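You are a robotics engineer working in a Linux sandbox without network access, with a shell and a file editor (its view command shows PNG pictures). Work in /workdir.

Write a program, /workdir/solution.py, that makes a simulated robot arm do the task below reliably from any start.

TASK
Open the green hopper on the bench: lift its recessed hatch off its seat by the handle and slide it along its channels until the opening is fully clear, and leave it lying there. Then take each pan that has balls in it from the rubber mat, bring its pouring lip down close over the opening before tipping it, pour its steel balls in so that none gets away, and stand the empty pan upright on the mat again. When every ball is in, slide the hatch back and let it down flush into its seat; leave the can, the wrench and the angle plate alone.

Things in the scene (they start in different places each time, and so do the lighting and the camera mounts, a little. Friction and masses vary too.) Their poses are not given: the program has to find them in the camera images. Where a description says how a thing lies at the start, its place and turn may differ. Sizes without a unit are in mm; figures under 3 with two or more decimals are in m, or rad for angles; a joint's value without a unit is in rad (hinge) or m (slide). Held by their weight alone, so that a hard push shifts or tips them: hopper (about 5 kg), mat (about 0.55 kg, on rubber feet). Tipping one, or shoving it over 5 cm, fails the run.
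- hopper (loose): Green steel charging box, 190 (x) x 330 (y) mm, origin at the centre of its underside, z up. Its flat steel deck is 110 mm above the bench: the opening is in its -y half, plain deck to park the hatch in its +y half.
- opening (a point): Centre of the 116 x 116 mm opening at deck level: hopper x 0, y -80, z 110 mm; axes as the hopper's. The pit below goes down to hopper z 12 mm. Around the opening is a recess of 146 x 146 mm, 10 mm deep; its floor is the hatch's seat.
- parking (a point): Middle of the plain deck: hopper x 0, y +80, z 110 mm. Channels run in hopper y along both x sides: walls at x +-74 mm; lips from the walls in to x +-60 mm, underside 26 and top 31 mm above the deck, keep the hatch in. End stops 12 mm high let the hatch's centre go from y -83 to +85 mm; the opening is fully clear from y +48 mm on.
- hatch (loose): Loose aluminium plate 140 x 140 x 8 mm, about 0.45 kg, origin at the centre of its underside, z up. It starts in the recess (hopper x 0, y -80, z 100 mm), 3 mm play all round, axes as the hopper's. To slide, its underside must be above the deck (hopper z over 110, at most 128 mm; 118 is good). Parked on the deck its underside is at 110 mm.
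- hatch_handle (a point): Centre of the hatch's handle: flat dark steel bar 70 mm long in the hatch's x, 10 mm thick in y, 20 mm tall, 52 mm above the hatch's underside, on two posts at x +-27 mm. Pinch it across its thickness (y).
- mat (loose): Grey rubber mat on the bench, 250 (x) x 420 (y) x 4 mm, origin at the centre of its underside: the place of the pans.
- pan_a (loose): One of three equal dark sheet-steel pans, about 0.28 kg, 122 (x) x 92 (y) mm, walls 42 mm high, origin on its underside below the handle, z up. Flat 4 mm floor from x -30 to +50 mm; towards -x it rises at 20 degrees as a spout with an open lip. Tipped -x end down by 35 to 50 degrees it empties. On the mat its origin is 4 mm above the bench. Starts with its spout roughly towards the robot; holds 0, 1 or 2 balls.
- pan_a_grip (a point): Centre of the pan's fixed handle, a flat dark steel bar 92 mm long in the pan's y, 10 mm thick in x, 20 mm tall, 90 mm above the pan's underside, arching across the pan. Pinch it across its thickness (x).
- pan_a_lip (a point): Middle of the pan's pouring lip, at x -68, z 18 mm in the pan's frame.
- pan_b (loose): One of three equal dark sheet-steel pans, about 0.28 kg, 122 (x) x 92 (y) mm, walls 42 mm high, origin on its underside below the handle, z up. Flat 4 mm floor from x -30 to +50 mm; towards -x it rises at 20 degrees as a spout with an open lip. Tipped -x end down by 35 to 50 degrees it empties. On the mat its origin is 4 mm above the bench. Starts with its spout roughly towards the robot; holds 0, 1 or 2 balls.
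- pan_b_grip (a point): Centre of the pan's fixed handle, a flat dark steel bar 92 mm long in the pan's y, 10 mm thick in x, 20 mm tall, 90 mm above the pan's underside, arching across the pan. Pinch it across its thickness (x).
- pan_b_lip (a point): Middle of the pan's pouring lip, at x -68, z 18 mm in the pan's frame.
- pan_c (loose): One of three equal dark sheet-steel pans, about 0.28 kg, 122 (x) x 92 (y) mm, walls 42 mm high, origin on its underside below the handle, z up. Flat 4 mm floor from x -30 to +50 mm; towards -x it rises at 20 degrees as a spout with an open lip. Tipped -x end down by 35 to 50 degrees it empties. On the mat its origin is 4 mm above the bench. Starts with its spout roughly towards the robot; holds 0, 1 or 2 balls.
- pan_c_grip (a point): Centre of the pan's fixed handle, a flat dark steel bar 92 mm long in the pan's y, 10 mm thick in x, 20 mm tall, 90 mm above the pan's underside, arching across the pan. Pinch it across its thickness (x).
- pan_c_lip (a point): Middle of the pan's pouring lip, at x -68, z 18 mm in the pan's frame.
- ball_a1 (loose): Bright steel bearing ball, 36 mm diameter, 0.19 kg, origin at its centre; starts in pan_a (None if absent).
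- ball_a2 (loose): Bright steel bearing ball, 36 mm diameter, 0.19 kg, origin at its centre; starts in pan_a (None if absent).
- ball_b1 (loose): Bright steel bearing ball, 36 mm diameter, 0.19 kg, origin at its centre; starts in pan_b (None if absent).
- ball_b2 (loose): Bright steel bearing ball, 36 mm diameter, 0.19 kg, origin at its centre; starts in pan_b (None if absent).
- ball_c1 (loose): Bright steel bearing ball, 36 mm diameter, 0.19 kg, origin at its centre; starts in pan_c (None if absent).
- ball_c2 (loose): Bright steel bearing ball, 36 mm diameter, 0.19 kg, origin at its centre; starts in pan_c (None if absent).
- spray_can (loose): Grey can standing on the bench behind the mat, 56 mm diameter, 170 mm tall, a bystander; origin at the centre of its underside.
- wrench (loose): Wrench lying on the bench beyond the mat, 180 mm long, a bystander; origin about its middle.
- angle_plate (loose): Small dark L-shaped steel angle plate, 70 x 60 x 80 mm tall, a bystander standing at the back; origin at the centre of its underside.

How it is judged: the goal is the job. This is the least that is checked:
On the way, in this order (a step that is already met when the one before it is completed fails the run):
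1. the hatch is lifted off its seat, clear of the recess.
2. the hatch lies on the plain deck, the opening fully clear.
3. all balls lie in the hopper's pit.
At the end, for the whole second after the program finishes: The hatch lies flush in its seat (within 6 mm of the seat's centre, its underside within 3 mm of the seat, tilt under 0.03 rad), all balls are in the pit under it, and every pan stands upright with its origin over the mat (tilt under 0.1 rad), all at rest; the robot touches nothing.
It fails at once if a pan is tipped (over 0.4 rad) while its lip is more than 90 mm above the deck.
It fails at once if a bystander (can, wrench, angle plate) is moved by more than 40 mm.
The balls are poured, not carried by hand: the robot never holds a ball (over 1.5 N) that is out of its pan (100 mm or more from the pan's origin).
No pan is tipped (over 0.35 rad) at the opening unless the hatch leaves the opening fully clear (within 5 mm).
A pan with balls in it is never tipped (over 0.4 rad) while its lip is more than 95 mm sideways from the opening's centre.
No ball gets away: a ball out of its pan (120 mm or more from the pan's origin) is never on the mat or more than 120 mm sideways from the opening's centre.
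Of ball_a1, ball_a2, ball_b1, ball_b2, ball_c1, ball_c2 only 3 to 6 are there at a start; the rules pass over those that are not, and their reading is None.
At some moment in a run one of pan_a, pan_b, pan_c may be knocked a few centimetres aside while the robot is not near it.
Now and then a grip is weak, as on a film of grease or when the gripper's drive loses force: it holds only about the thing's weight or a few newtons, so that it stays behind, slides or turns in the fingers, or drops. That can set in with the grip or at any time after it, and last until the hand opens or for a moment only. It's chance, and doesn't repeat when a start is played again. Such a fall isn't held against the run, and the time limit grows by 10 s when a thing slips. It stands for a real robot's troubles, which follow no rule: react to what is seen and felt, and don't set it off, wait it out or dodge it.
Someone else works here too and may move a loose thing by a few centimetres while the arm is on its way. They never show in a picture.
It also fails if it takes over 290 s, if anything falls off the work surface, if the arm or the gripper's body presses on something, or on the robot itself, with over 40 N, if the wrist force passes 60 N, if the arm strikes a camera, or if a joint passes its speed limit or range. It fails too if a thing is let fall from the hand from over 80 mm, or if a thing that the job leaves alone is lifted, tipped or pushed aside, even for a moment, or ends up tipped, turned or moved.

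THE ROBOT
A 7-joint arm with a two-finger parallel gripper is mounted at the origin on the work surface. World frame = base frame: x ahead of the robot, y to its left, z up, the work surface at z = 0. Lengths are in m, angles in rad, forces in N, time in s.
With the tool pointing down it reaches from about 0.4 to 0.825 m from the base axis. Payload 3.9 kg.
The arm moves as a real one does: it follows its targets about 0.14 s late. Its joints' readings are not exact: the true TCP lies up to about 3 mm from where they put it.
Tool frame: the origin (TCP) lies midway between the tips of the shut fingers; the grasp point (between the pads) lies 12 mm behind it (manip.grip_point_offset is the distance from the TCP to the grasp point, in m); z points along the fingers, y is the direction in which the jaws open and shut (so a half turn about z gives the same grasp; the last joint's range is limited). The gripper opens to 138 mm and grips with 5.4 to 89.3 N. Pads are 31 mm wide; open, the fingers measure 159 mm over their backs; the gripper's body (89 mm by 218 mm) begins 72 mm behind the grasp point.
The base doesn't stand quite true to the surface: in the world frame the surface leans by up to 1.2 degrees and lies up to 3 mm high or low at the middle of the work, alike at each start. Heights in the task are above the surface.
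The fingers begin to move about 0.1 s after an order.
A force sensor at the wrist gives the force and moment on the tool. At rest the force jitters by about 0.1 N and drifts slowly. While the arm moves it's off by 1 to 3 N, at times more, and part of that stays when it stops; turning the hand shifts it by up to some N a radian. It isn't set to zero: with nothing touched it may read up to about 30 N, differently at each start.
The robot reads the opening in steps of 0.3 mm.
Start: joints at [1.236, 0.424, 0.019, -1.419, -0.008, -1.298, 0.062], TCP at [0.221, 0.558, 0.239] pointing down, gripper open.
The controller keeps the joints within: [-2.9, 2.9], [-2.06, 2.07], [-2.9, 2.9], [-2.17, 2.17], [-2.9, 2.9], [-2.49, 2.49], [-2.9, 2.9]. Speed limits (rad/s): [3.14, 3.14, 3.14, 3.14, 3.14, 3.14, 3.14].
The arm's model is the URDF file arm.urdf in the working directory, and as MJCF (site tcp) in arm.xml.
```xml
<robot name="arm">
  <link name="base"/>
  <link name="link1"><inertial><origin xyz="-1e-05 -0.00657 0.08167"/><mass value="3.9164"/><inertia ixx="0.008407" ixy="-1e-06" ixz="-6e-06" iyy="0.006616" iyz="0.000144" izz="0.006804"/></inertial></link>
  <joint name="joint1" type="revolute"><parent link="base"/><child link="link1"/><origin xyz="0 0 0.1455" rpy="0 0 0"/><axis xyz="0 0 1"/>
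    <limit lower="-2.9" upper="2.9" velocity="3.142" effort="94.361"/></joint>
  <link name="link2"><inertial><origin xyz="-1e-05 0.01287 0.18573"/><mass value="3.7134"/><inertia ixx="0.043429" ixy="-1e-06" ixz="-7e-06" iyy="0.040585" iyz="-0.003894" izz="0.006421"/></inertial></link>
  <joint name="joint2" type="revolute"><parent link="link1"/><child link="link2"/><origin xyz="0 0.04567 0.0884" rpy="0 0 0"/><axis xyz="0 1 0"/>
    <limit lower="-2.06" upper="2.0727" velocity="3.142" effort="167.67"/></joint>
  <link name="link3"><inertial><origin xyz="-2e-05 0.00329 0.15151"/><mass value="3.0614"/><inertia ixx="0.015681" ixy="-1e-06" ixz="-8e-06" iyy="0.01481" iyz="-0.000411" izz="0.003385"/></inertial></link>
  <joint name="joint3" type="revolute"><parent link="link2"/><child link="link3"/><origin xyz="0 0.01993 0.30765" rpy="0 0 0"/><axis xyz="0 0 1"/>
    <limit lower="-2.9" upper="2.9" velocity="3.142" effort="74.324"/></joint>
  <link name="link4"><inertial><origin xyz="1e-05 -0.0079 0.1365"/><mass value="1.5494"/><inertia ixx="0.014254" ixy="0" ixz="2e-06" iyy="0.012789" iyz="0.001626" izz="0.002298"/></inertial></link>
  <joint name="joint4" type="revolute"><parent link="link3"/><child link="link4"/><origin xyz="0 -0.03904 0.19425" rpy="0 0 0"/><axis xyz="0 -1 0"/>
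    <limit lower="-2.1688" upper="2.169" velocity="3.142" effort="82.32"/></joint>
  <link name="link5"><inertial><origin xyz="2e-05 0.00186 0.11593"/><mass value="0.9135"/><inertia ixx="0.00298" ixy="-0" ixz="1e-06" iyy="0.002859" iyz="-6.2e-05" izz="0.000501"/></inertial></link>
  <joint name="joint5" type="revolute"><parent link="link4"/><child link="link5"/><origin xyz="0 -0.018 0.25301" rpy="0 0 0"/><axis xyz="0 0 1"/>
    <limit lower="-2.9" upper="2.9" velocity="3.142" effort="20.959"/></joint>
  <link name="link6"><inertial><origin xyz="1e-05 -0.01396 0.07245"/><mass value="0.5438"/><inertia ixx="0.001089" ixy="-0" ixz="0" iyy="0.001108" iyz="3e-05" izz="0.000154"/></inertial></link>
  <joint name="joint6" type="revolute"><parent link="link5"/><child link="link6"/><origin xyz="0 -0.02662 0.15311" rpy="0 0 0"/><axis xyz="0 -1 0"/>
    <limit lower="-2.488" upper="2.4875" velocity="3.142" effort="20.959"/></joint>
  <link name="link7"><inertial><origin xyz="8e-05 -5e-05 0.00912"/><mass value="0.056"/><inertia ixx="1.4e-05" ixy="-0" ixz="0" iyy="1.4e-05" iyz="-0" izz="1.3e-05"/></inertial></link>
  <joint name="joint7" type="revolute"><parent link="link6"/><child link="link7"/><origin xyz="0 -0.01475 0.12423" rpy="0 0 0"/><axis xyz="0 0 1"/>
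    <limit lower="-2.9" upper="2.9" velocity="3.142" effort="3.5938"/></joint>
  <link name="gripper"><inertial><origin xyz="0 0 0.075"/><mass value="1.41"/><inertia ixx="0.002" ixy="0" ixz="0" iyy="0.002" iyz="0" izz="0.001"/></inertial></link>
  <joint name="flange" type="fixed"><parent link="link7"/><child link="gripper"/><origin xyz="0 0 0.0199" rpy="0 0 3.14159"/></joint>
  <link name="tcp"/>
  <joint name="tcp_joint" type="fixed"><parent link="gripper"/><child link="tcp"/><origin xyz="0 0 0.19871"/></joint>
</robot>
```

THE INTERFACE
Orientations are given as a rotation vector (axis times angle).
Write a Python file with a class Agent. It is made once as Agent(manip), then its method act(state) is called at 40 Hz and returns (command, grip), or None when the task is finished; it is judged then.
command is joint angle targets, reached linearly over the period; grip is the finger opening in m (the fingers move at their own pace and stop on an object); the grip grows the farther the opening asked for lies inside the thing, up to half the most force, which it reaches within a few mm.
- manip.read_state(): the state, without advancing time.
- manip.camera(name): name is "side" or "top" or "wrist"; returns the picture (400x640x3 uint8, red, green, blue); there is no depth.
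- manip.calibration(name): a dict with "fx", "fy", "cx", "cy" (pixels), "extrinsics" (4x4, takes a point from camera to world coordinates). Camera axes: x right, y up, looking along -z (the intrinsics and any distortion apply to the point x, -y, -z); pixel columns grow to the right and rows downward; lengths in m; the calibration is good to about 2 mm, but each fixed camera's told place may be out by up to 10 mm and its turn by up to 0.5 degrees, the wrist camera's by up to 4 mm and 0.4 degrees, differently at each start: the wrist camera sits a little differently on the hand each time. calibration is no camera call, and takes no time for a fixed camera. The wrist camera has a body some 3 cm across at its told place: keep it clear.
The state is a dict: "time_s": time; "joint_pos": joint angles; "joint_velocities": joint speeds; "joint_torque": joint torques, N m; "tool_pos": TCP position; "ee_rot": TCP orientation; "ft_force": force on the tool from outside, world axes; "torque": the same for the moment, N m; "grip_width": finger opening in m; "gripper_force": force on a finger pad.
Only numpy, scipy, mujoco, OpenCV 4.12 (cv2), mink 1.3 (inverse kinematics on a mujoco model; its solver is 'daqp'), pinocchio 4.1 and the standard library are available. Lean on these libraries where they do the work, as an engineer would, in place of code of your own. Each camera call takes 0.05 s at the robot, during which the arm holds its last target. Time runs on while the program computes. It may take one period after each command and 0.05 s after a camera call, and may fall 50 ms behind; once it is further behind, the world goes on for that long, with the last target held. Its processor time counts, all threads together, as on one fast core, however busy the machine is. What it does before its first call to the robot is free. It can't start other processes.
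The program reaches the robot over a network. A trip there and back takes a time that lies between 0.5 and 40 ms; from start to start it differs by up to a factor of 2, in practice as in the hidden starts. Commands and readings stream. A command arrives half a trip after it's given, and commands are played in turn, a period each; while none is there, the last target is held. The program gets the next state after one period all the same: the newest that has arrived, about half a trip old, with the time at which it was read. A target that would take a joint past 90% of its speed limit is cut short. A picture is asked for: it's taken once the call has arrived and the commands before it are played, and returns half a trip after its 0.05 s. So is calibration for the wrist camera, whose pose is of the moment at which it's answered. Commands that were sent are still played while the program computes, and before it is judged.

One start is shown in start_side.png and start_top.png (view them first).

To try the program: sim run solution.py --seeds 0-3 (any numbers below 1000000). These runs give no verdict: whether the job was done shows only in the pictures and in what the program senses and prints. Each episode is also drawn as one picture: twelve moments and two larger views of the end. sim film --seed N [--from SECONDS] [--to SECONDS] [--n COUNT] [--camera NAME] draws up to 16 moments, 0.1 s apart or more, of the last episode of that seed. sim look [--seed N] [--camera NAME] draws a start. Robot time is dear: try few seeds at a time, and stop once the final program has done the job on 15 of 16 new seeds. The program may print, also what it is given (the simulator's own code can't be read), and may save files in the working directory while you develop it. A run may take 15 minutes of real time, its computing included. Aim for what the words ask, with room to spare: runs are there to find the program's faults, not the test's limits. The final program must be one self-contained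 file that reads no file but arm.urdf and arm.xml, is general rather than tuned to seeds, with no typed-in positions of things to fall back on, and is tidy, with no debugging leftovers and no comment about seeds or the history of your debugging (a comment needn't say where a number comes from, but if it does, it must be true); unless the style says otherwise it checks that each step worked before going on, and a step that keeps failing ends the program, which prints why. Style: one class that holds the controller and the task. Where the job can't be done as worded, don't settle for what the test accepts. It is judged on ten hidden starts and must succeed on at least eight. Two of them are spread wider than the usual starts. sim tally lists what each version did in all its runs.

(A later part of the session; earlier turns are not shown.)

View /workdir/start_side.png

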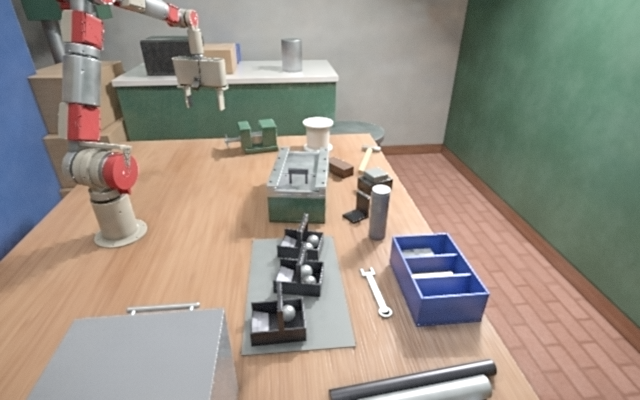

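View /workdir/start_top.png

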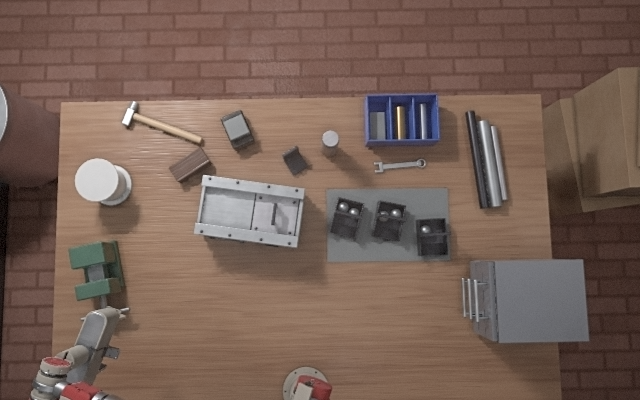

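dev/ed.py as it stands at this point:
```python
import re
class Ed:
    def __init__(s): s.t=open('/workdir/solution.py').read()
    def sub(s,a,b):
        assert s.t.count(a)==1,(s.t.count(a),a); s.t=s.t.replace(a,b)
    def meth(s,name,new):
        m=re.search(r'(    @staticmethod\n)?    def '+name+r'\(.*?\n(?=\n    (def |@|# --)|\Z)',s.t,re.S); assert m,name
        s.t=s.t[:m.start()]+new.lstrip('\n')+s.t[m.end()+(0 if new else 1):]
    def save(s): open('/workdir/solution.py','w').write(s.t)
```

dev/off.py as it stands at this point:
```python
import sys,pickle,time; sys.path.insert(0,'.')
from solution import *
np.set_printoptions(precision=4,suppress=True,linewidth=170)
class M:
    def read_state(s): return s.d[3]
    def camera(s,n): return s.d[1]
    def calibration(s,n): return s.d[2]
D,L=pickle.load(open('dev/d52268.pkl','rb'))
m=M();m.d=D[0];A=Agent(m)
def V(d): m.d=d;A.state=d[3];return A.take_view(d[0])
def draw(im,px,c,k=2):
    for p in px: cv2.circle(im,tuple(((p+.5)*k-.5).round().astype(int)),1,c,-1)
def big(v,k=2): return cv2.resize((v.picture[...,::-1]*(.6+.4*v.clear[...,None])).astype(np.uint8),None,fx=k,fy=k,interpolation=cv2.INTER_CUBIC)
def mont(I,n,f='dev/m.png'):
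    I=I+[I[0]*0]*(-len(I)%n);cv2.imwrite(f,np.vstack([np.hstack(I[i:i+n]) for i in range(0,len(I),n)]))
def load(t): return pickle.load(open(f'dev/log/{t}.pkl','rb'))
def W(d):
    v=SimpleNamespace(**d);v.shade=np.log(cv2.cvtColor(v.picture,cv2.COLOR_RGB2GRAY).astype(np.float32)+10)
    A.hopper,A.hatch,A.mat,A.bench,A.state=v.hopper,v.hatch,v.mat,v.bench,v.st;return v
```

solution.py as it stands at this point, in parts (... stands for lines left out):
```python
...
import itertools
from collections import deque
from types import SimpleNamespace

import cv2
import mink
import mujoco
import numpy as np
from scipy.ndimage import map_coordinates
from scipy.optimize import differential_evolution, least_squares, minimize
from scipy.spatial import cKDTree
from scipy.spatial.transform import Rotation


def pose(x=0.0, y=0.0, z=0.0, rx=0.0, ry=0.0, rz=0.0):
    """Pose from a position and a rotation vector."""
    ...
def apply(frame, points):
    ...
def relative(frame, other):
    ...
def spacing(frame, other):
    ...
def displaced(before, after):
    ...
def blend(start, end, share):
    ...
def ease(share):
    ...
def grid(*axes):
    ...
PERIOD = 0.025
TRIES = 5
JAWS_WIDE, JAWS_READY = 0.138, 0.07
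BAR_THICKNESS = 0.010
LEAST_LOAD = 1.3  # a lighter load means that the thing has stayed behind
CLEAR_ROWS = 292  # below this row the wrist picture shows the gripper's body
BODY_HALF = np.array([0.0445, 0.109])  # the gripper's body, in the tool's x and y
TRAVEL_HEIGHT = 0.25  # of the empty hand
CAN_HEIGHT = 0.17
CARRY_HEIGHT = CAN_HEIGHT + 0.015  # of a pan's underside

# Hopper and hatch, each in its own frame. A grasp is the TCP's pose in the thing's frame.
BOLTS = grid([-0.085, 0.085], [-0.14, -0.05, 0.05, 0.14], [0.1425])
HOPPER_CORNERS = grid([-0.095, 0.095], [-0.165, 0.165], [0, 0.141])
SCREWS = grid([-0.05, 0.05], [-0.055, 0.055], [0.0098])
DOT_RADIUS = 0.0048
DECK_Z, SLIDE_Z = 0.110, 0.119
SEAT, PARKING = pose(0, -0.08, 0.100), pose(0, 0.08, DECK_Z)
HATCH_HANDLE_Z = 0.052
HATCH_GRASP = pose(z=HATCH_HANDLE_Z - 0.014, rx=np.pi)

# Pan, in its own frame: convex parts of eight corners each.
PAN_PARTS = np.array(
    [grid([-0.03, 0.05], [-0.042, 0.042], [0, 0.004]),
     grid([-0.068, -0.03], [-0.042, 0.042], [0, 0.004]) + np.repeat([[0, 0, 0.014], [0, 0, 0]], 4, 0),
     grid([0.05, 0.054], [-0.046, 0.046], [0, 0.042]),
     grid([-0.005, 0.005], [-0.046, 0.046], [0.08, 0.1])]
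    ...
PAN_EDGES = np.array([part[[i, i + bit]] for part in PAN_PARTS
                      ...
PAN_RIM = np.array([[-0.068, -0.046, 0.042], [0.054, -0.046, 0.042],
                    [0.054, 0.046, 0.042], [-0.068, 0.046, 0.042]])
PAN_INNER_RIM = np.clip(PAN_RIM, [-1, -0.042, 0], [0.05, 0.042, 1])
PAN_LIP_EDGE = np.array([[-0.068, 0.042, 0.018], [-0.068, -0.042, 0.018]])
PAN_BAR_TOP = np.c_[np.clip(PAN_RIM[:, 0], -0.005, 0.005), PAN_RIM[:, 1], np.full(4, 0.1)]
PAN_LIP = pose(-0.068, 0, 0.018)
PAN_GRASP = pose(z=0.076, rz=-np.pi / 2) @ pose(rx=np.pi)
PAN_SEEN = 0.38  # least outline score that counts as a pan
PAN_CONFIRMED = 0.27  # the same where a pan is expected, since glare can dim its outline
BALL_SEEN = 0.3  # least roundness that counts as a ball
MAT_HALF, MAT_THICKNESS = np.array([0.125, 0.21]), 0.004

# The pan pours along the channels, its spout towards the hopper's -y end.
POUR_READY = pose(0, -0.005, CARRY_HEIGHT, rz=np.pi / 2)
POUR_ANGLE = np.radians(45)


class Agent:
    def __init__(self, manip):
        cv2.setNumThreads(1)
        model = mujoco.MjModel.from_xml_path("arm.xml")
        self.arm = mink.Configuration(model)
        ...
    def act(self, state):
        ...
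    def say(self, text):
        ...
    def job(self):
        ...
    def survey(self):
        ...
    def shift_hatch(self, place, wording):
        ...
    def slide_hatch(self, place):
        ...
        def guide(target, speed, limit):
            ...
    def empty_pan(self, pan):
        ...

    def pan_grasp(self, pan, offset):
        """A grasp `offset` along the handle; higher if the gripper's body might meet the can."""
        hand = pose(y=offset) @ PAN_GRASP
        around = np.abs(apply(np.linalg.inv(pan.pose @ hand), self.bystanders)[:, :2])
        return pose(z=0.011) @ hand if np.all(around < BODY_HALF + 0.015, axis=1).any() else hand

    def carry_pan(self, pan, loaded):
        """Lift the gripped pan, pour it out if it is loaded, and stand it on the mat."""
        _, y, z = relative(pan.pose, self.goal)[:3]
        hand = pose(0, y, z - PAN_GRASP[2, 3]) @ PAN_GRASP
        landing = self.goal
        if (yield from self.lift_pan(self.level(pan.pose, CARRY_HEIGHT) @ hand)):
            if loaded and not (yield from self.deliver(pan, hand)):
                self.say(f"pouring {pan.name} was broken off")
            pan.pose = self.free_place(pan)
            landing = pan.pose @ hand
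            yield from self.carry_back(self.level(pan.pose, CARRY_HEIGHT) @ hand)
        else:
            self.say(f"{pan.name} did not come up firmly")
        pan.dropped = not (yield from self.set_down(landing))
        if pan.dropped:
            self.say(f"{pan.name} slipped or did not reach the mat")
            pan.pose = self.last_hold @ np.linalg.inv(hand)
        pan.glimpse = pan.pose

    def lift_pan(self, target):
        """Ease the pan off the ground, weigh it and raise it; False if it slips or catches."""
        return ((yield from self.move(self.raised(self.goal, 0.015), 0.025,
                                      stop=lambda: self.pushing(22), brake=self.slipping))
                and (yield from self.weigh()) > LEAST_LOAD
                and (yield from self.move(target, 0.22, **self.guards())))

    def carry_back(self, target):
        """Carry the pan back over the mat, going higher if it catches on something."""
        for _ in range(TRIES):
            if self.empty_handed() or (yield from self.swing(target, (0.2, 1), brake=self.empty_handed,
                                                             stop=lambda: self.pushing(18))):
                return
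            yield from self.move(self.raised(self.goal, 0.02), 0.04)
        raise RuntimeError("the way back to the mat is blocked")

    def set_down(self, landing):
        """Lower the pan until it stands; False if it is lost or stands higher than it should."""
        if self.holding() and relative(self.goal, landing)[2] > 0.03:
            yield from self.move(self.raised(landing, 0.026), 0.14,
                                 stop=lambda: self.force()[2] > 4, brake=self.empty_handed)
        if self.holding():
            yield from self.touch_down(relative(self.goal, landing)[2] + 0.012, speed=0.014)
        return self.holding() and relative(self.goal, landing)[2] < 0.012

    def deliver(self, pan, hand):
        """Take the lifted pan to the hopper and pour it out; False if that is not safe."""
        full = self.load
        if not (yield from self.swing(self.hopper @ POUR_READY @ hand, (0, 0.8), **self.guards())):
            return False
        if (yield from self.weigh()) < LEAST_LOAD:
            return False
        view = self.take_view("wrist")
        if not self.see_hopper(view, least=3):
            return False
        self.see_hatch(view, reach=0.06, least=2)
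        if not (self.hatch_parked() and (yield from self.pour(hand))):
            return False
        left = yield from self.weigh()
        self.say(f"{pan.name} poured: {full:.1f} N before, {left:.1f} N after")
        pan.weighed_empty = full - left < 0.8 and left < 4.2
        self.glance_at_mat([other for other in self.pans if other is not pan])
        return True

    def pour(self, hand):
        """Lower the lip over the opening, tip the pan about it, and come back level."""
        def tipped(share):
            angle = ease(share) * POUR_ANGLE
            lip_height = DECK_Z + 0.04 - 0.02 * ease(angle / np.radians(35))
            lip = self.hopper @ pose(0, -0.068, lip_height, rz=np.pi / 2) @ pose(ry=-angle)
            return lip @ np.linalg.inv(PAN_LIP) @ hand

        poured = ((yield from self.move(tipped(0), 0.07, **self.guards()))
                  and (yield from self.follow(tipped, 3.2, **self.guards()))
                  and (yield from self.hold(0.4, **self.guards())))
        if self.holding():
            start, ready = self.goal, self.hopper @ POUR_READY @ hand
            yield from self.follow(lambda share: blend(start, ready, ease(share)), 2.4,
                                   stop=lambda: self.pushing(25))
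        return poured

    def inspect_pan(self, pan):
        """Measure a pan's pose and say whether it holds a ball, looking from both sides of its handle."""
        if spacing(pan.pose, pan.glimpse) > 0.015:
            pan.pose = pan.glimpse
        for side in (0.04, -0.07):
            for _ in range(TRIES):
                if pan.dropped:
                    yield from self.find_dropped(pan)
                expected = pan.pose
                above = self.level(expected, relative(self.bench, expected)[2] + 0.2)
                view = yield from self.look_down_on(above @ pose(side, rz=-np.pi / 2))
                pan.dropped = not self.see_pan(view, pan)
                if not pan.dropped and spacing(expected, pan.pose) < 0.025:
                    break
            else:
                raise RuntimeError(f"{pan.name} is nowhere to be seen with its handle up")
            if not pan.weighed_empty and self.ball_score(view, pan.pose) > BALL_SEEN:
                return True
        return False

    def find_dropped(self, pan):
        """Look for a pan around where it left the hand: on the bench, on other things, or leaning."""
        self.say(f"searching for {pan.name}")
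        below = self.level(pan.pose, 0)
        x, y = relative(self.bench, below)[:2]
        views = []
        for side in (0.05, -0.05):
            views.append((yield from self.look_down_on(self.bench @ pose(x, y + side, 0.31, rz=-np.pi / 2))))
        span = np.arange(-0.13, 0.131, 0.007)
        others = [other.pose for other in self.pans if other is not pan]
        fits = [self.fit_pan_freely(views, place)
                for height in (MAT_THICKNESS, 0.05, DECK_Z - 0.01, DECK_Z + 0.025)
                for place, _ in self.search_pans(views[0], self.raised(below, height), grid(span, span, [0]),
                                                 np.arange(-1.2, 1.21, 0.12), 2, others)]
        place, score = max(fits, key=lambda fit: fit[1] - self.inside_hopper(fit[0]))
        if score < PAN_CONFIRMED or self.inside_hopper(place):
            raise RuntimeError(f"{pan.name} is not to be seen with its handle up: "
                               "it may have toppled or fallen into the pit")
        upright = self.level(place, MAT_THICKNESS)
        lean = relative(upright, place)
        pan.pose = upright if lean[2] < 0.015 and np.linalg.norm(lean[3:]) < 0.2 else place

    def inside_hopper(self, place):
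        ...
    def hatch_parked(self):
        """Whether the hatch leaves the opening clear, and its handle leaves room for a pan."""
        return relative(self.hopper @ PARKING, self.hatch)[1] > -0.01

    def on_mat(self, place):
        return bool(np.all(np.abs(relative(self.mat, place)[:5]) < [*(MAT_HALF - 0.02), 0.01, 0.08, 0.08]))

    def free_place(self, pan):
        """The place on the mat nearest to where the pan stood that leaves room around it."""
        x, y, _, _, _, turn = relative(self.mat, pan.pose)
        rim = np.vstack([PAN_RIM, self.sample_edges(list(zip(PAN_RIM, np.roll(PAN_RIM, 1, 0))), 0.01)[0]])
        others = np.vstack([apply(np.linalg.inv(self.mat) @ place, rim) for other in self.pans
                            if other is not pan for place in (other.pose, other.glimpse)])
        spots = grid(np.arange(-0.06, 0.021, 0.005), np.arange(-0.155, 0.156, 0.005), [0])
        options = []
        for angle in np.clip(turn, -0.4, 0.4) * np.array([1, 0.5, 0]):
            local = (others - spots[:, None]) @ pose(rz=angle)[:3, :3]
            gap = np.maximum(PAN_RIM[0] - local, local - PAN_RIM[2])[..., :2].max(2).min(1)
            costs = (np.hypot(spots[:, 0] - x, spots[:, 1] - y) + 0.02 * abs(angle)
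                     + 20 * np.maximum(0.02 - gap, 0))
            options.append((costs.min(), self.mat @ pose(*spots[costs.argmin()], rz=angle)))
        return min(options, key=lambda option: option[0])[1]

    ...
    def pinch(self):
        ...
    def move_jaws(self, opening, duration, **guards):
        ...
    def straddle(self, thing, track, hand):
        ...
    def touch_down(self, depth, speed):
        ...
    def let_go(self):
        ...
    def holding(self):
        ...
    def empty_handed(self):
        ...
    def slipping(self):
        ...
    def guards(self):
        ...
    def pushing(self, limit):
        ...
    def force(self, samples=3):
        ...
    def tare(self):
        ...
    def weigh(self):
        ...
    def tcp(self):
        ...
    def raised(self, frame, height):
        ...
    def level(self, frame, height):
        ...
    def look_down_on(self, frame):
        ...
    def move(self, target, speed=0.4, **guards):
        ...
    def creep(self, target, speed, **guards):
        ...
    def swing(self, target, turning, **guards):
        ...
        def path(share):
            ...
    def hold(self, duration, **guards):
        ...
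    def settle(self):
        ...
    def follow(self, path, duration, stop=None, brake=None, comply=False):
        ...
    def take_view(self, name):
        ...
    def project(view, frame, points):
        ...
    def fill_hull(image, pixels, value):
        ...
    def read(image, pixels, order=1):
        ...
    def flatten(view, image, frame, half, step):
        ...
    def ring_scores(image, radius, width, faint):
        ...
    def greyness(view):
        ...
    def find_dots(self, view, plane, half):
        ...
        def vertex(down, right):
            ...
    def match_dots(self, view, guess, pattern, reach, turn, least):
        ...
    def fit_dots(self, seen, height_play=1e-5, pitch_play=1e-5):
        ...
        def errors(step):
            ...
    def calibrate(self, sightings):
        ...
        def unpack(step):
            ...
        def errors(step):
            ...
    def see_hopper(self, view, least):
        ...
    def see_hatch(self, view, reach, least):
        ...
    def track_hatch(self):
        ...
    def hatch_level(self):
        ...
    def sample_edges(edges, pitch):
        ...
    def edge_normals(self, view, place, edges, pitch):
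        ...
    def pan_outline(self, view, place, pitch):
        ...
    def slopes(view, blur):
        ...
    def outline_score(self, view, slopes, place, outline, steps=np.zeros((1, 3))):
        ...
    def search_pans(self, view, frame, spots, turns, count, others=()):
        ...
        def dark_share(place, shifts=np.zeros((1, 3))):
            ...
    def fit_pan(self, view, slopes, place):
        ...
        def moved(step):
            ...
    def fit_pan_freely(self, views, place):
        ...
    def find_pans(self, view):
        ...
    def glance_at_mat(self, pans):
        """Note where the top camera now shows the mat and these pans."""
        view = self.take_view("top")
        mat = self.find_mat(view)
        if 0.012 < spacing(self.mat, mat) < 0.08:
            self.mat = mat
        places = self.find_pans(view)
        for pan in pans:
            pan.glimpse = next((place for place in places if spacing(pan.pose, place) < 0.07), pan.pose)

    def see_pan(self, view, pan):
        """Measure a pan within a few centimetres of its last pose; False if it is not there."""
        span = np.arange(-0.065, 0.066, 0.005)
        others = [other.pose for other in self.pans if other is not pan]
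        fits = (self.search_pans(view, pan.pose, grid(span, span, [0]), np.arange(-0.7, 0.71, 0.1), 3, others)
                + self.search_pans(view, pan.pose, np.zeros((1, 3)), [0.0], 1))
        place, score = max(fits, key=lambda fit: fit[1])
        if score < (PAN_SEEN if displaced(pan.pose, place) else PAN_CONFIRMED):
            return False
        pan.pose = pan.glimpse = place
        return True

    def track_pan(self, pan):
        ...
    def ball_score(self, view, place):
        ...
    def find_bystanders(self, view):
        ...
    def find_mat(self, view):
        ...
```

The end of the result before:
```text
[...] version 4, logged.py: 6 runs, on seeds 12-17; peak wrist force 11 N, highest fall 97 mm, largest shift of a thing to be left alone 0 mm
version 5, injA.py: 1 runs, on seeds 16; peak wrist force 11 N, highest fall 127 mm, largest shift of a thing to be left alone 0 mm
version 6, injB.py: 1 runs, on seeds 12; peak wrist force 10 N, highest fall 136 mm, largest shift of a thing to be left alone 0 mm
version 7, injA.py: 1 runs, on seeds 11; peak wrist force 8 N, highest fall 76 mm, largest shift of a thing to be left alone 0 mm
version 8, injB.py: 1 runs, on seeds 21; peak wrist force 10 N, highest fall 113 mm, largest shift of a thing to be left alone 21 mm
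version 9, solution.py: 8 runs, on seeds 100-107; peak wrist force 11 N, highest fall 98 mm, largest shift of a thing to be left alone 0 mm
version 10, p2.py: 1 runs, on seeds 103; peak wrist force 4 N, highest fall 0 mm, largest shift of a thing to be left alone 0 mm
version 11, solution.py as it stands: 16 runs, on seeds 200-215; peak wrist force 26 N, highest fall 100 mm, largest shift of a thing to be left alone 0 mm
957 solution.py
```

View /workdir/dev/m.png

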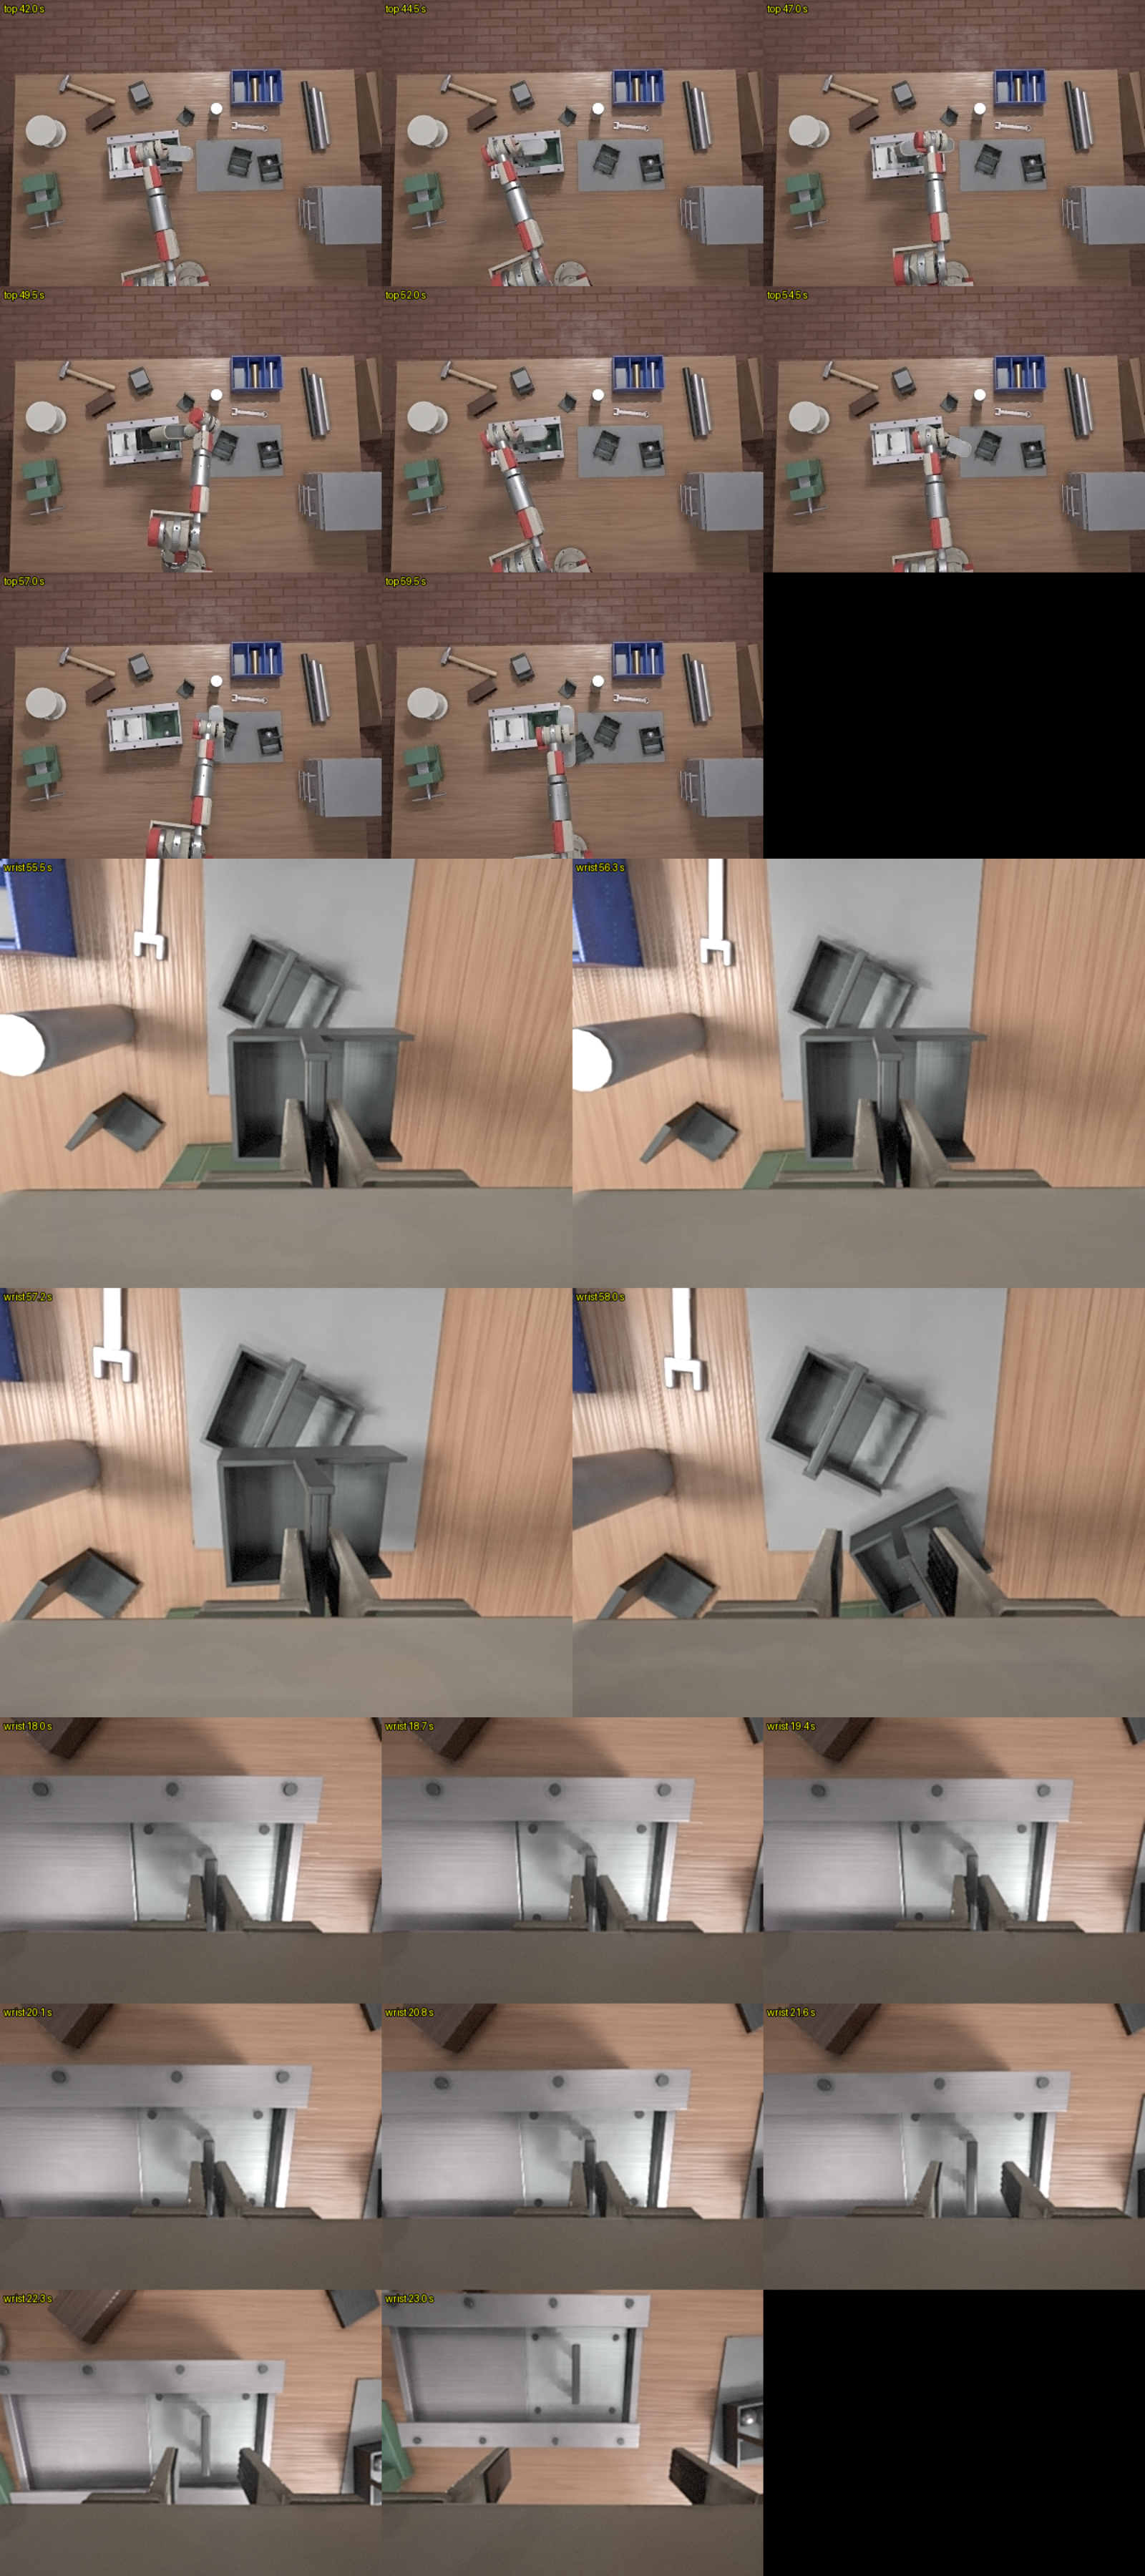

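```bash
cd /workdir; cp solution.py dev/v11.py; cat > dev/e11.py <<'E'
from ed import Ed
e=Ed()
e.sub('''POUR_READY = pose(0, -0.005, CARRY_HEIGHT, rz=np.pi / 2)
POUR_ANGLE = np.radians(45)
''','''POUR_READY = pose(0, -0.018, CARRY_HEIGHT, rz=np.pi / 2)
POUR_LIP_Y = -0.091  # leaves room for a ball between the lip and the pit's far wall
GATHER_ANGLE, POUR_ANGLE = np.radians(11), np.radians(42)
''')
e.sub('''TRAVEL_HEIGHT =''','''BODY_SETBACK = 0.084  # from the TCP to the gripper's body
TRAVEL_HEIGHT =''')
e.sub('HATCH_HANDLE_Z = 0.052\n','HATCH_HALF, HATCH_THICKNESS, HATCH_HANDLE_Z = 0.07, 0.008, 0.052\n')
e.sub('pose(0, 0.08, DECK_Z)','pose(0, 0.081, DECK_Z)')
e.meth('pour','''
    def pour(self, hand):
        """Lower the lip over the opening, gather the balls at the spout, tip them out and come back."""
        def tip(start, end, duration):
            return self.follow(lambda share: self.pouring_pose(start + (end - start) * ease(share)) @ hand,
                               duration, **self.guards())

        poured = ((yield from self.move(self.pouring_pose(0) @ hand, 0.07, **self.guards()))
                  and (yield from tip(0, GATHER_ANGLE, 2.2))
                  and (yield from tip(GATHER_ANGLE, POUR_ANGLE, 2.6))
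                  and (yield from self.hold(0.3, **self.guards())))
        if self.holding():
            tipped, ready = self.goal, self.hopper @ POUR_READY @ hand
            yield from self.follow(lambda share: blend(tipped, ready, ease(share)), 2.4,
                                   stop=lambda: self.pushing(25))
        return poured

    def pouring_pose(self, angle):
        """The tipped pan with its lip as low as it can safely go, which keeps the balls' fall short.

        The pan's floor must clear the parked hatch, and the gripper's body must stay above the can.
        """
        lip_x, _, lip_z = PAN_LIP[:3, 3]
        to_hatch = relative(self.hopper, self.hatch)[1] - HATCH_HALF - POUR_LIP_Y
        floor_clear = DECK_Z + HATCH_THICKNESS + 0.01 + lip_z / np.cos(angle) - to_hatch * np.tan(angle)
        body_corner = apply(pose(ry=-angle), [-BODY_HALF[1] - lip_x, 0, PAN_GRASP[2, 3] + BODY_SETBACK - lip_z])
        body_clear = CAN_HEIGHT + 0.012 - body_corner[2]
        rounding = 0.002
        height = rounding * np.logaddexp(floor_clear / rounding, body_clear / rounding)
        lip = self.hopper @ pose(0, POUR_LIP_Y, height, rz=np.pi / 2) @ pose(ry=-angle)
        return lip @ np.linalg.inv(PAN_LIP)
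''')
e.meth('carry_pan','''
    def carry_pan(self, pan, loaded):
        """Lift the gripped pan, pour it out if it is loaded, and stand it on the mat."""
        _, y, z = relative(pan.pose, self.goal)[:3]
        hand = pose(0, y, z - PAN_GRASP[2, 3]) @ PAN_GRASP
        gripped_at = self.goal
        if (yield from self.lift_pan(self.level(pan.pose, CARRY_HEIGHT) @ hand)):
            if loaded and not (yield from self.deliver(pan, hand)):
                self.say(f"pouring {pan.name} was broken off")
            pan.dropped = not (yield from self.put_back(pan, hand))
        else:
            self.say(f"{pan.name} did not come up firmly")
            pan.dropped = not (yield from self.set_down(gripped_at))
        if pan.dropped:
            self.say(f"{pan.name} slipped")
            pan.pose = self.last_hold @ np.linalg.inv(hand)
        pan.glimpse = pan.pose
''')
e.sub('''    def carry_back(self, target):
        """Carry the pan back over the mat, going''','''    def put_back(self, pan, hand):
        """Stand the held pan on a free place, trying another if it meets something; False if it slips."""
        taken = []
        for _ in range(TRIES):
            place = self.free_place(pan, taken)
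            yield from self.carry_to(self.level(place, CARRY_HEIGHT) @ hand)
            landed = yield from self.set_down(place @ hand)
            if self.empty_handed() or relative(self.goal, place @ hand)[2] < SLIP_DEPTH:
                pan.pose = place
                return landed
            self.say(f"something is in the way of {pan.name}")
            taken.append(place)
            yield from self.move(self.level(place, CARRY_HEIGHT) @ hand, 0.15, brake=self.empty_handed)
            yield from self.carry_to(self.hopper @ POUR_READY @ hand)
            self.glance_at_mat(self.other_pans(pan))
        raise RuntimeError(f"there is no free place on the mat for {pan.name}")

    def carry_to(self, target):
        """Carry the pan, if it is still in the hand, going''')
e.sub('"the way back to the mat is blocked"','"the way of the pan is blocked"')
e.sub('''landing)[2] > 0.03:
            yield from self.move(self.raised(landing, 0.026), 0.14,
                                 stop=lambda: self.force()[2] > 4, brake=self.empty_handed)
''','''landing)[2] > SLIP_DEPTH:
            if not (yield from self.move(self.raised(landing, SLIP_DEPTH), 0.12,
                                         stop=lambda: self.force()[2] > 2, brake=self.empty_handed)):
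                return False
''')
e.sub('PAN_SEEN = 0.38','SLIP_DEPTH = 0.028  # a pan that has slid down between the pads hangs less than this much lower\nPAN_SEEN = 0.38')
e.sub('self.glance_at_mat([other for other in self.pans if other is not pan])','self.glance_at_mat(self.other_pans(pan))')
e.t=e.t.replace('[other.pose for other in self.pans if other is not pan]','[other.pose for other in self.other_pans(pan)]')
e.meth('free_place','''
    def other_pans(self, pan):
        return [other for other in self.pans if other is not pan]

    def free_place(self, pan, taken):
        """A place on the mat near where the pan stood, with room around it and away from `taken` ones."""
        x, y, _, _, _, turn = relative(self.mat, pan.pose)
        # Shadows can mislead the top camera a little, so a pan may also still be where it last was.
        neighbours = [other.glimpse for other in self.other_pans(pan)]
        neighbours += [other.pose for other in self.other_pans(pan) if spacing(other.pose, other.glimpse) < 0.03]
        rim = np.vstack([PAN_RIM, self.sample_edges(list(zip(PAN_RIM, np.roll(PAN_RIM, 1, 0))), 0.01)[0]])
        rims = np.vstack([apply(np.linalg.inv(self.mat) @ place, rim) for place in neighbours])
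        spots = grid(np.arange(-0.06, 0.021, 0.01), np.arange(-0.17, 0.171, 0.005), [0])
        spot_costs = np.hypot(spots[:, 0] - x, spots[:, 1] - y) + 5 * np.maximum(np.abs(spots[:, 1]) - 0.15, 0)
        for place in taken:
            spot_costs += np.linalg.norm(spots - relative(self.mat, place)[:3], axis=1) < 0.015
        options = []
        for angle in np.linspace(-0.45, 0.45, 7):
            local = (rims - spots[:, None]) @ pose(rz=angle)[:3, :3]
            gap = np.maximum(PAN_RIM[0] - local, local - PAN_RIM[2])[..., :2].max(2).min(1)
            costs = spot_costs + 0.05 * abs(angle) + 20 * np.maximum(0.02 - gap, 0)
            options.append((costs.min(), self.mat @ pose(*spots[costs.argmin()], rz=angle)))
        return min(options, key=lambda option: option[0])[1]
''')
e.sub('x, y, _, _, _, turn = relative(self.mat, pan.pose)','x, y = relative(self.mat, pan.pose)[:2]')
e.sub('''        places = self.find_pans(view)
        for pan in pans:
            pan.glimpse = next((place for place in places if spacing(pan.pose, place) < 0.07), pan.pose)
''','''        places = self.find_pans(view)[:len(pans)]
        distances = np.array([[spacing(pan.pose, place) for place in places] for pan in pans])
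        for i, j in zip(*linear_sum_assignment(np.minimum(distances, 0.1) ** 2)):
            if distances[i, j] < 0.1:
                pans[i].glimpse = places[j]
''')
e.sub('least_squares, minimize','least_squares, linear_sum_assignment, minimize')
e.save()
E
python3 dev/e11.py; cat > dev/lip.py <<'E'
from off import *
np.set_printoptions(precision=1)
T,Vs=load(sys.argv[1]);H=Vs[-1]['hopper']
for k,(st,g,j,z,n) in enumerate([t for t in T if '/pour' in t[4]]):
    if k%8==0:
        L=np.linalg.inv(H)@pose(*st['tool_pos'],*st['ee_rot'])@np.linalg.inv(PAN_GRASP)@PAN_LIP;a=np.arccos(L[2,2])
        print('%.1f'%st['time_s'],L[:3,3]*1000,'%.0f deg clr %.0f'%(np.degrees(a),1000*(L[2,3]-.018/np.cos(a)+(.011-L[1,3])*np.tan(a)-.118)),st['ft_force']-z)
E
cat solution.py dev/tail.py > logged.py; sim run logged.py --seeds 210 | tee dev/o; sim tally | tail -1; python3 dev/lip.py $(awk '/LOG/{print $2}' dev/o)
```

```text
seed 210: ran (138.55 s, 5.88 s of it while the program computed)
  peaks (forces smoothed over 0.04 s; joint_speed as a share of its limit): {'wrist_N': 9.13, 'joint_speed': 0.6}; upsets: ['pan_b knocked at 43.7 s']
  printed:
    LOG 8864
      28.8 s  the hatch is parked
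      53.4 s  pan 1 poured: 6.3 N before, 2.3 N after
      67.3 s  pan 1 stands empty on the mat
      72.1 s  pan 2 stands empty on the mat
      98.2 s  pan 3 poured: 4.5 N before, 2.7 N after
     112.1 s  pan 3 stands empty on the mat
     133.8 s  the hatch is flush in its seat
     136.2 s  done
seed 210 drawn, picture: /workdir/pics/film_40_210.png
1 run
The program as it stands hasn't run.
43.3 [  0.4 -85.6 203. ] 0 deg clr 67 [ 0.3 -0.  -6.1]
43.6 [  0.2 -86.  203.1] 0 deg clr 67 [ 0.5  0.  -6.4]
43.8 [  0.4 -86.1 202.5] 0 deg clr 67 [ 0.2 -0.1 -6.1]
44.0 [  2.5 -85.5 197.1] 0 deg clr 62 [ 1.  -0.1 -5.7]
44.2 [  1.1 -86.9 183.8] 0 deg clr 48 [ 0.9  0.5 -5.3]
44.4 [  0.5 -88.8 169.7] 0 deg clr 34 [-0.1  0.9 -5.5]
44.6 [  0.3 -90.  157.2] 0 deg clr 21 [ 0.3 -0.2 -5.9]
44.8 [  0.3 -90.8 149.3] 0 deg clr 13 [ 0.4 -0.2 -6.4]
45.0 [  0.4 -91.  146.4] 0 deg clr 10 [ 0.2  0.2 -6. ]
45.2 [  0.4 -91.1 146.1] 0 deg clr 10 [ 0.3 -0.1 -5.9]
45.4 [  0.3 -91.  145.4] 0 deg clr 10 [ 0.5  0.  -6.2]
45.6 [  0.2 -91.1 143.4] 1 deg clr 9 [ 0.3 -0.1 -5.6]
45.8 [ -0.1 -91.2 140.1] 2 deg clr 8 [ 0.4  0.5 -5.4]
46.0 [ -0.4 -91.3 136.6] 4 deg clr 7 [ 0.5 -0.1 -5.8]
46.2 [  0.1 -91.3 135.4] 5 deg clr 9 [ 0.1  0.8 -5.7]
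46.4 [ -0.3 -92.1 133. ] 7 deg clr 10 [ 0.7 -0.8 -6.6]
46.6 [ -0.  -91.5 130.3] 9 deg clr 10 [ 0.6  0.6 -6.6]
46.8 [  0.2 -90.8 128.4] 10 deg clr 10 [ 0.1  0.5 -5.9]
47.0 [  0.9 -94.6 127.5] 10 deg clr 10 [ 0.7 -1.2 -6.3]
47.2 [  0.1 -88.6 126.8] 11 deg clr 10 [ 0.7  0.2 -6.4]
47.4 [  0.1 -88.9 126.9] 11 deg clr 10 [ 0.2 -0.  -5.9]
47.6 [  0.9 -90.6 126.5] 11 deg clr 11 [ 0.8  0.5 -6. ]
47.8 [  0.3 -91.4 124.9] 12 deg clr 11 [ 0.4  0.4 -5.9]
48.0 [  1.  -92.8 122.8] 14 deg clr 13 [ 0.5  0.  -6.3]
48.2 [  2.8 -92.  117.2] 17 deg clr 13 [-1.1  0.6 -6.3]
48.4 [  5.  -92.9 109.8] 21 deg clr 12 [-0.3  0.7 -6.3]
48.6 [  5.1 -93.7 100.8] 25 deg clr 12 [-0.2  1.2 -6.1]
48.8 [  5.2 -94.4  91.2] 30 deg clr 12 [-0.3  0.3 -5.6]
49.0 [  2.1 -95.7  88.3] 34 deg clr 20 [ 0.8 -0.4 -3.3]
49.2 [ -0.3 -97.7  93.4] 37 deg clr 35 [ 0.6 -0.3 -2.2]
49.4 [  0.2 -93.3  99. ] 40 deg clr 45 [ 1.  -0.  -2.4]
49.6 [  0.4 -91.7 102.2] 41 deg clr 50 [ 0.2  0.3 -1.9]
49.8 [  0.4 -91.  103.6] 42 deg clr 53 [ 0.5  0.4 -2.4]
50.0 [  0.4 -90.8 103.9] 42 deg clr 53 [ 0.3  0.3 -2.4]
50.2 [  0.3 -90.8 103.9] 42 deg clr 53 [ 0.2  0.3 -2.5]
50.4 [  0.3 -90.9 103.9] 42 deg clr 53 [ 0.2  0.2 -2.2]
50.6 [ -1.1 -91.2 102. ] 41 deg clr 50 [ 0.5  0.5 -3.4]
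50.8 [ -0.9 -91.5 107.9] 39 deg clr 49 [ 0.7 -0.7 -2.1]
51.0 [ -0.5 -91.3 117.4] 35 deg clr 48 [ 0.5 -0.9 -2.4]
51.2 [ -0.9 -91.  128.8] 29 deg clr 47 [-0.8  0.3 -1.7]
51.4 [ -1.2 -88.5 143. ] 23 deg clr 48 [-0.7 -0.1 -2.1]
51.6 [ -1.2 -81.4 158.3] 17 deg clr 50 [ 0.7 -0.4 -2.3]
51.8 [ -1.2 -76.7 173.3] 11 deg clr 54 [-0.7 -0.  -1.3]
52.0 [ -2.7 -72.3 186.3] 7 deg clr 60 [ 0.6  0.1 -2. ]
52.2 [ -3.7 -72.5 197.9] 3 deg clr 66 [ 0.5  0.8 -2.2]
52.4 [ -1.  -78.2 203.4] 1 deg clr 69 [ 0.3  0.3 -2.6]
88.2 [  0.2 -86.6 203.2] 0 deg clr 67 [ 0.2  0.  -4.4]
88.4 [  0.  -86.3 203.1] 0 deg clr 67 [ 0.2 -0.2 -4.5]
88.6 [  0.7 -86.1 202. ] 0 deg clr 66 [-0.4  0.  -4. ]
88.8 [  3.6 -85.3 192.3] 0 deg clr 57 [ 0.1 -0.1 -4.4]
89.0 [ -1.  -88.2 178.5] 0 deg clr 43 [-1.1 -0.4 -4.4]
89.2 [  0.  -89.6 164.6] 0 deg clr 29 [-0.  -0.7 -4.8]
89.4 [  0.2 -90.7 153.7] 0 deg clr 18 [ 0.4  0.4 -4.2]
89.6 [  0.3 -91.2 147.7] 0 deg clr 12 [ 0.3 -0.4 -4.8]
89.8 [  0.4 -91.3 146.2] 0 deg clr 10 [ 0.2 -0.4 -4.5]
90.0 [  0.6 -91.6 146.1] 0 deg clr 10 [ 0.2 -0.4 -4.5]
90.2 [  0.4 -91.4 144.9] 0 deg clr 10 [ 0.2  0.1 -4.5]
90.4 [  0.2 -91.5 142.4] 1 deg clr 9 [ 0.6  0.3 -4.1]
90.6 [ -0.1 -91.6 138.6] 3 deg clr 7 [ 0.4 -0.3 -4.7]
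90.8 [ -0.  -91.  136.3] 4 deg clr 8 [ 0.  -0.  -4.3]
91.0 [  0.2 -91.  134.6] 6 deg clr 9 [ 0.2  0.4 -6.3]
91.2 [  0.3 -91.2 132. ] 8 deg clr 10 [-0.1 -0.1 -4.6]
91.4 [  0.4 -90.9 129.5] 9 deg clr 10 [ 0.1 -0.1 -4.4]
91.6 [  0.5 -91.4 127.9] 10 deg clr 10 [ 0.5 -0.4 -4.4]
91.8 [  0.5 -90.4 127.1] 11 deg clr 10 [ 0.1  0.3 -4.7]
92.0 [  0.8 -92.6 127. ] 11 deg clr 10 [ 0.6 -0.1 -4.7]
92.2 [  0.8 -91.3 126.9] 11 deg clr 10 [ 0.4 -0.2 -4.2]
92.4 [  1.1 -90.4 125.9] 12 deg clr 10 [ 0.2  0.  -5.1]
92.6 [  1.  -91.8 124.2] 13 deg clr 11 [ 0.4 -0.1 -4.4]
92.8 [  1.8 -91.3 121.5] 15 deg clr 13 [-0.4  0.1 -4.4]
93.0 [  5.1 -91.6 114.8] 19 deg clr 13 [ 0.5  0.8 -4.9]
93.2 [  4.9 -92.6 106.7] 23 deg clr 12 [ 1.   0.2 -3.5]
93.4 [  5.  -93.4  97.4] 27 deg clr 12 [ 0.3  1.  -4.7]
93.6 [  4.9 -94.5  88.8] 31 deg clr 14 [ 1.4  0.1 -3.4]
93.8 [ -1.6 -93.4  89. ] 35 deg clr 23 [-1.3  0.2 -3. ]
94.0 [ -0.1 -92.2  95.8] 38 deg clr 37 [ 0.2  0.5 -2.8]
94.2 [  0.3 -91.6 100.5] 41 deg clr 47 [-0.1  0.2 -2.7]
94.4 [  0.4 -91.2 103. ] 42 deg clr 52 [ 0.1 -0.1 -2.5]
94.6 [  0.4 -91.  103.8] 42 deg clr 53 [ 0.1  0.1 -2.9]
94.8 [  0.4 -90.9 103.9] 42 deg clr 53 [ 0.2  0.2 -2.7]
95.0 [  0.4 -90.9 103.9] 42 deg clr 53 [ 0.2  0.2 -2.8]
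95.2 [  0.1 -90.8 103.8] 42 deg clr 53 [ 0.7  0.1 -2.5]
95.4 [ -0.9 -91.9 103.4] 40 deg clr 49 [ 0.9 -0.1 -2.7]
95.6 [ -0.6 -91.8 111.3] 37 deg clr 49 [ 1.4 -0.  -2.9]
95.8 [ -0.6 -91.5 121.3] 33 deg clr 48 [ 0.3 -0.8 -1.6]
96.0 [ -1.  -91.  133.9] 27 deg clr 48 [-0.3 -0.5 -3.3]
96.2 [ -1.4 -89.4 148.7] 21 deg clr 49 [-0.2 -0.6 -3.2]
96.4 [ -0.2 -88.3 164.3] 14 deg clr 53 [ 0.8 -0.  -3.7]
96.6 [ -1.1 -84.5 178.6] 9 deg clr 58 [ 1.   0.6 -1.5]
96.8 [ -2.6 -78.6 191.4] 5 deg clr 63 [ 0.5  0.4 -2.5]
97.0 [ -2.4 -79.  201.9] 2 deg clr 69 [ 0.7 -0.2 -1.9]
97.2 [ -0.8 -83.8 203.8] 0 deg clr 69 [ 0.3 -0.3 -2.6]
```

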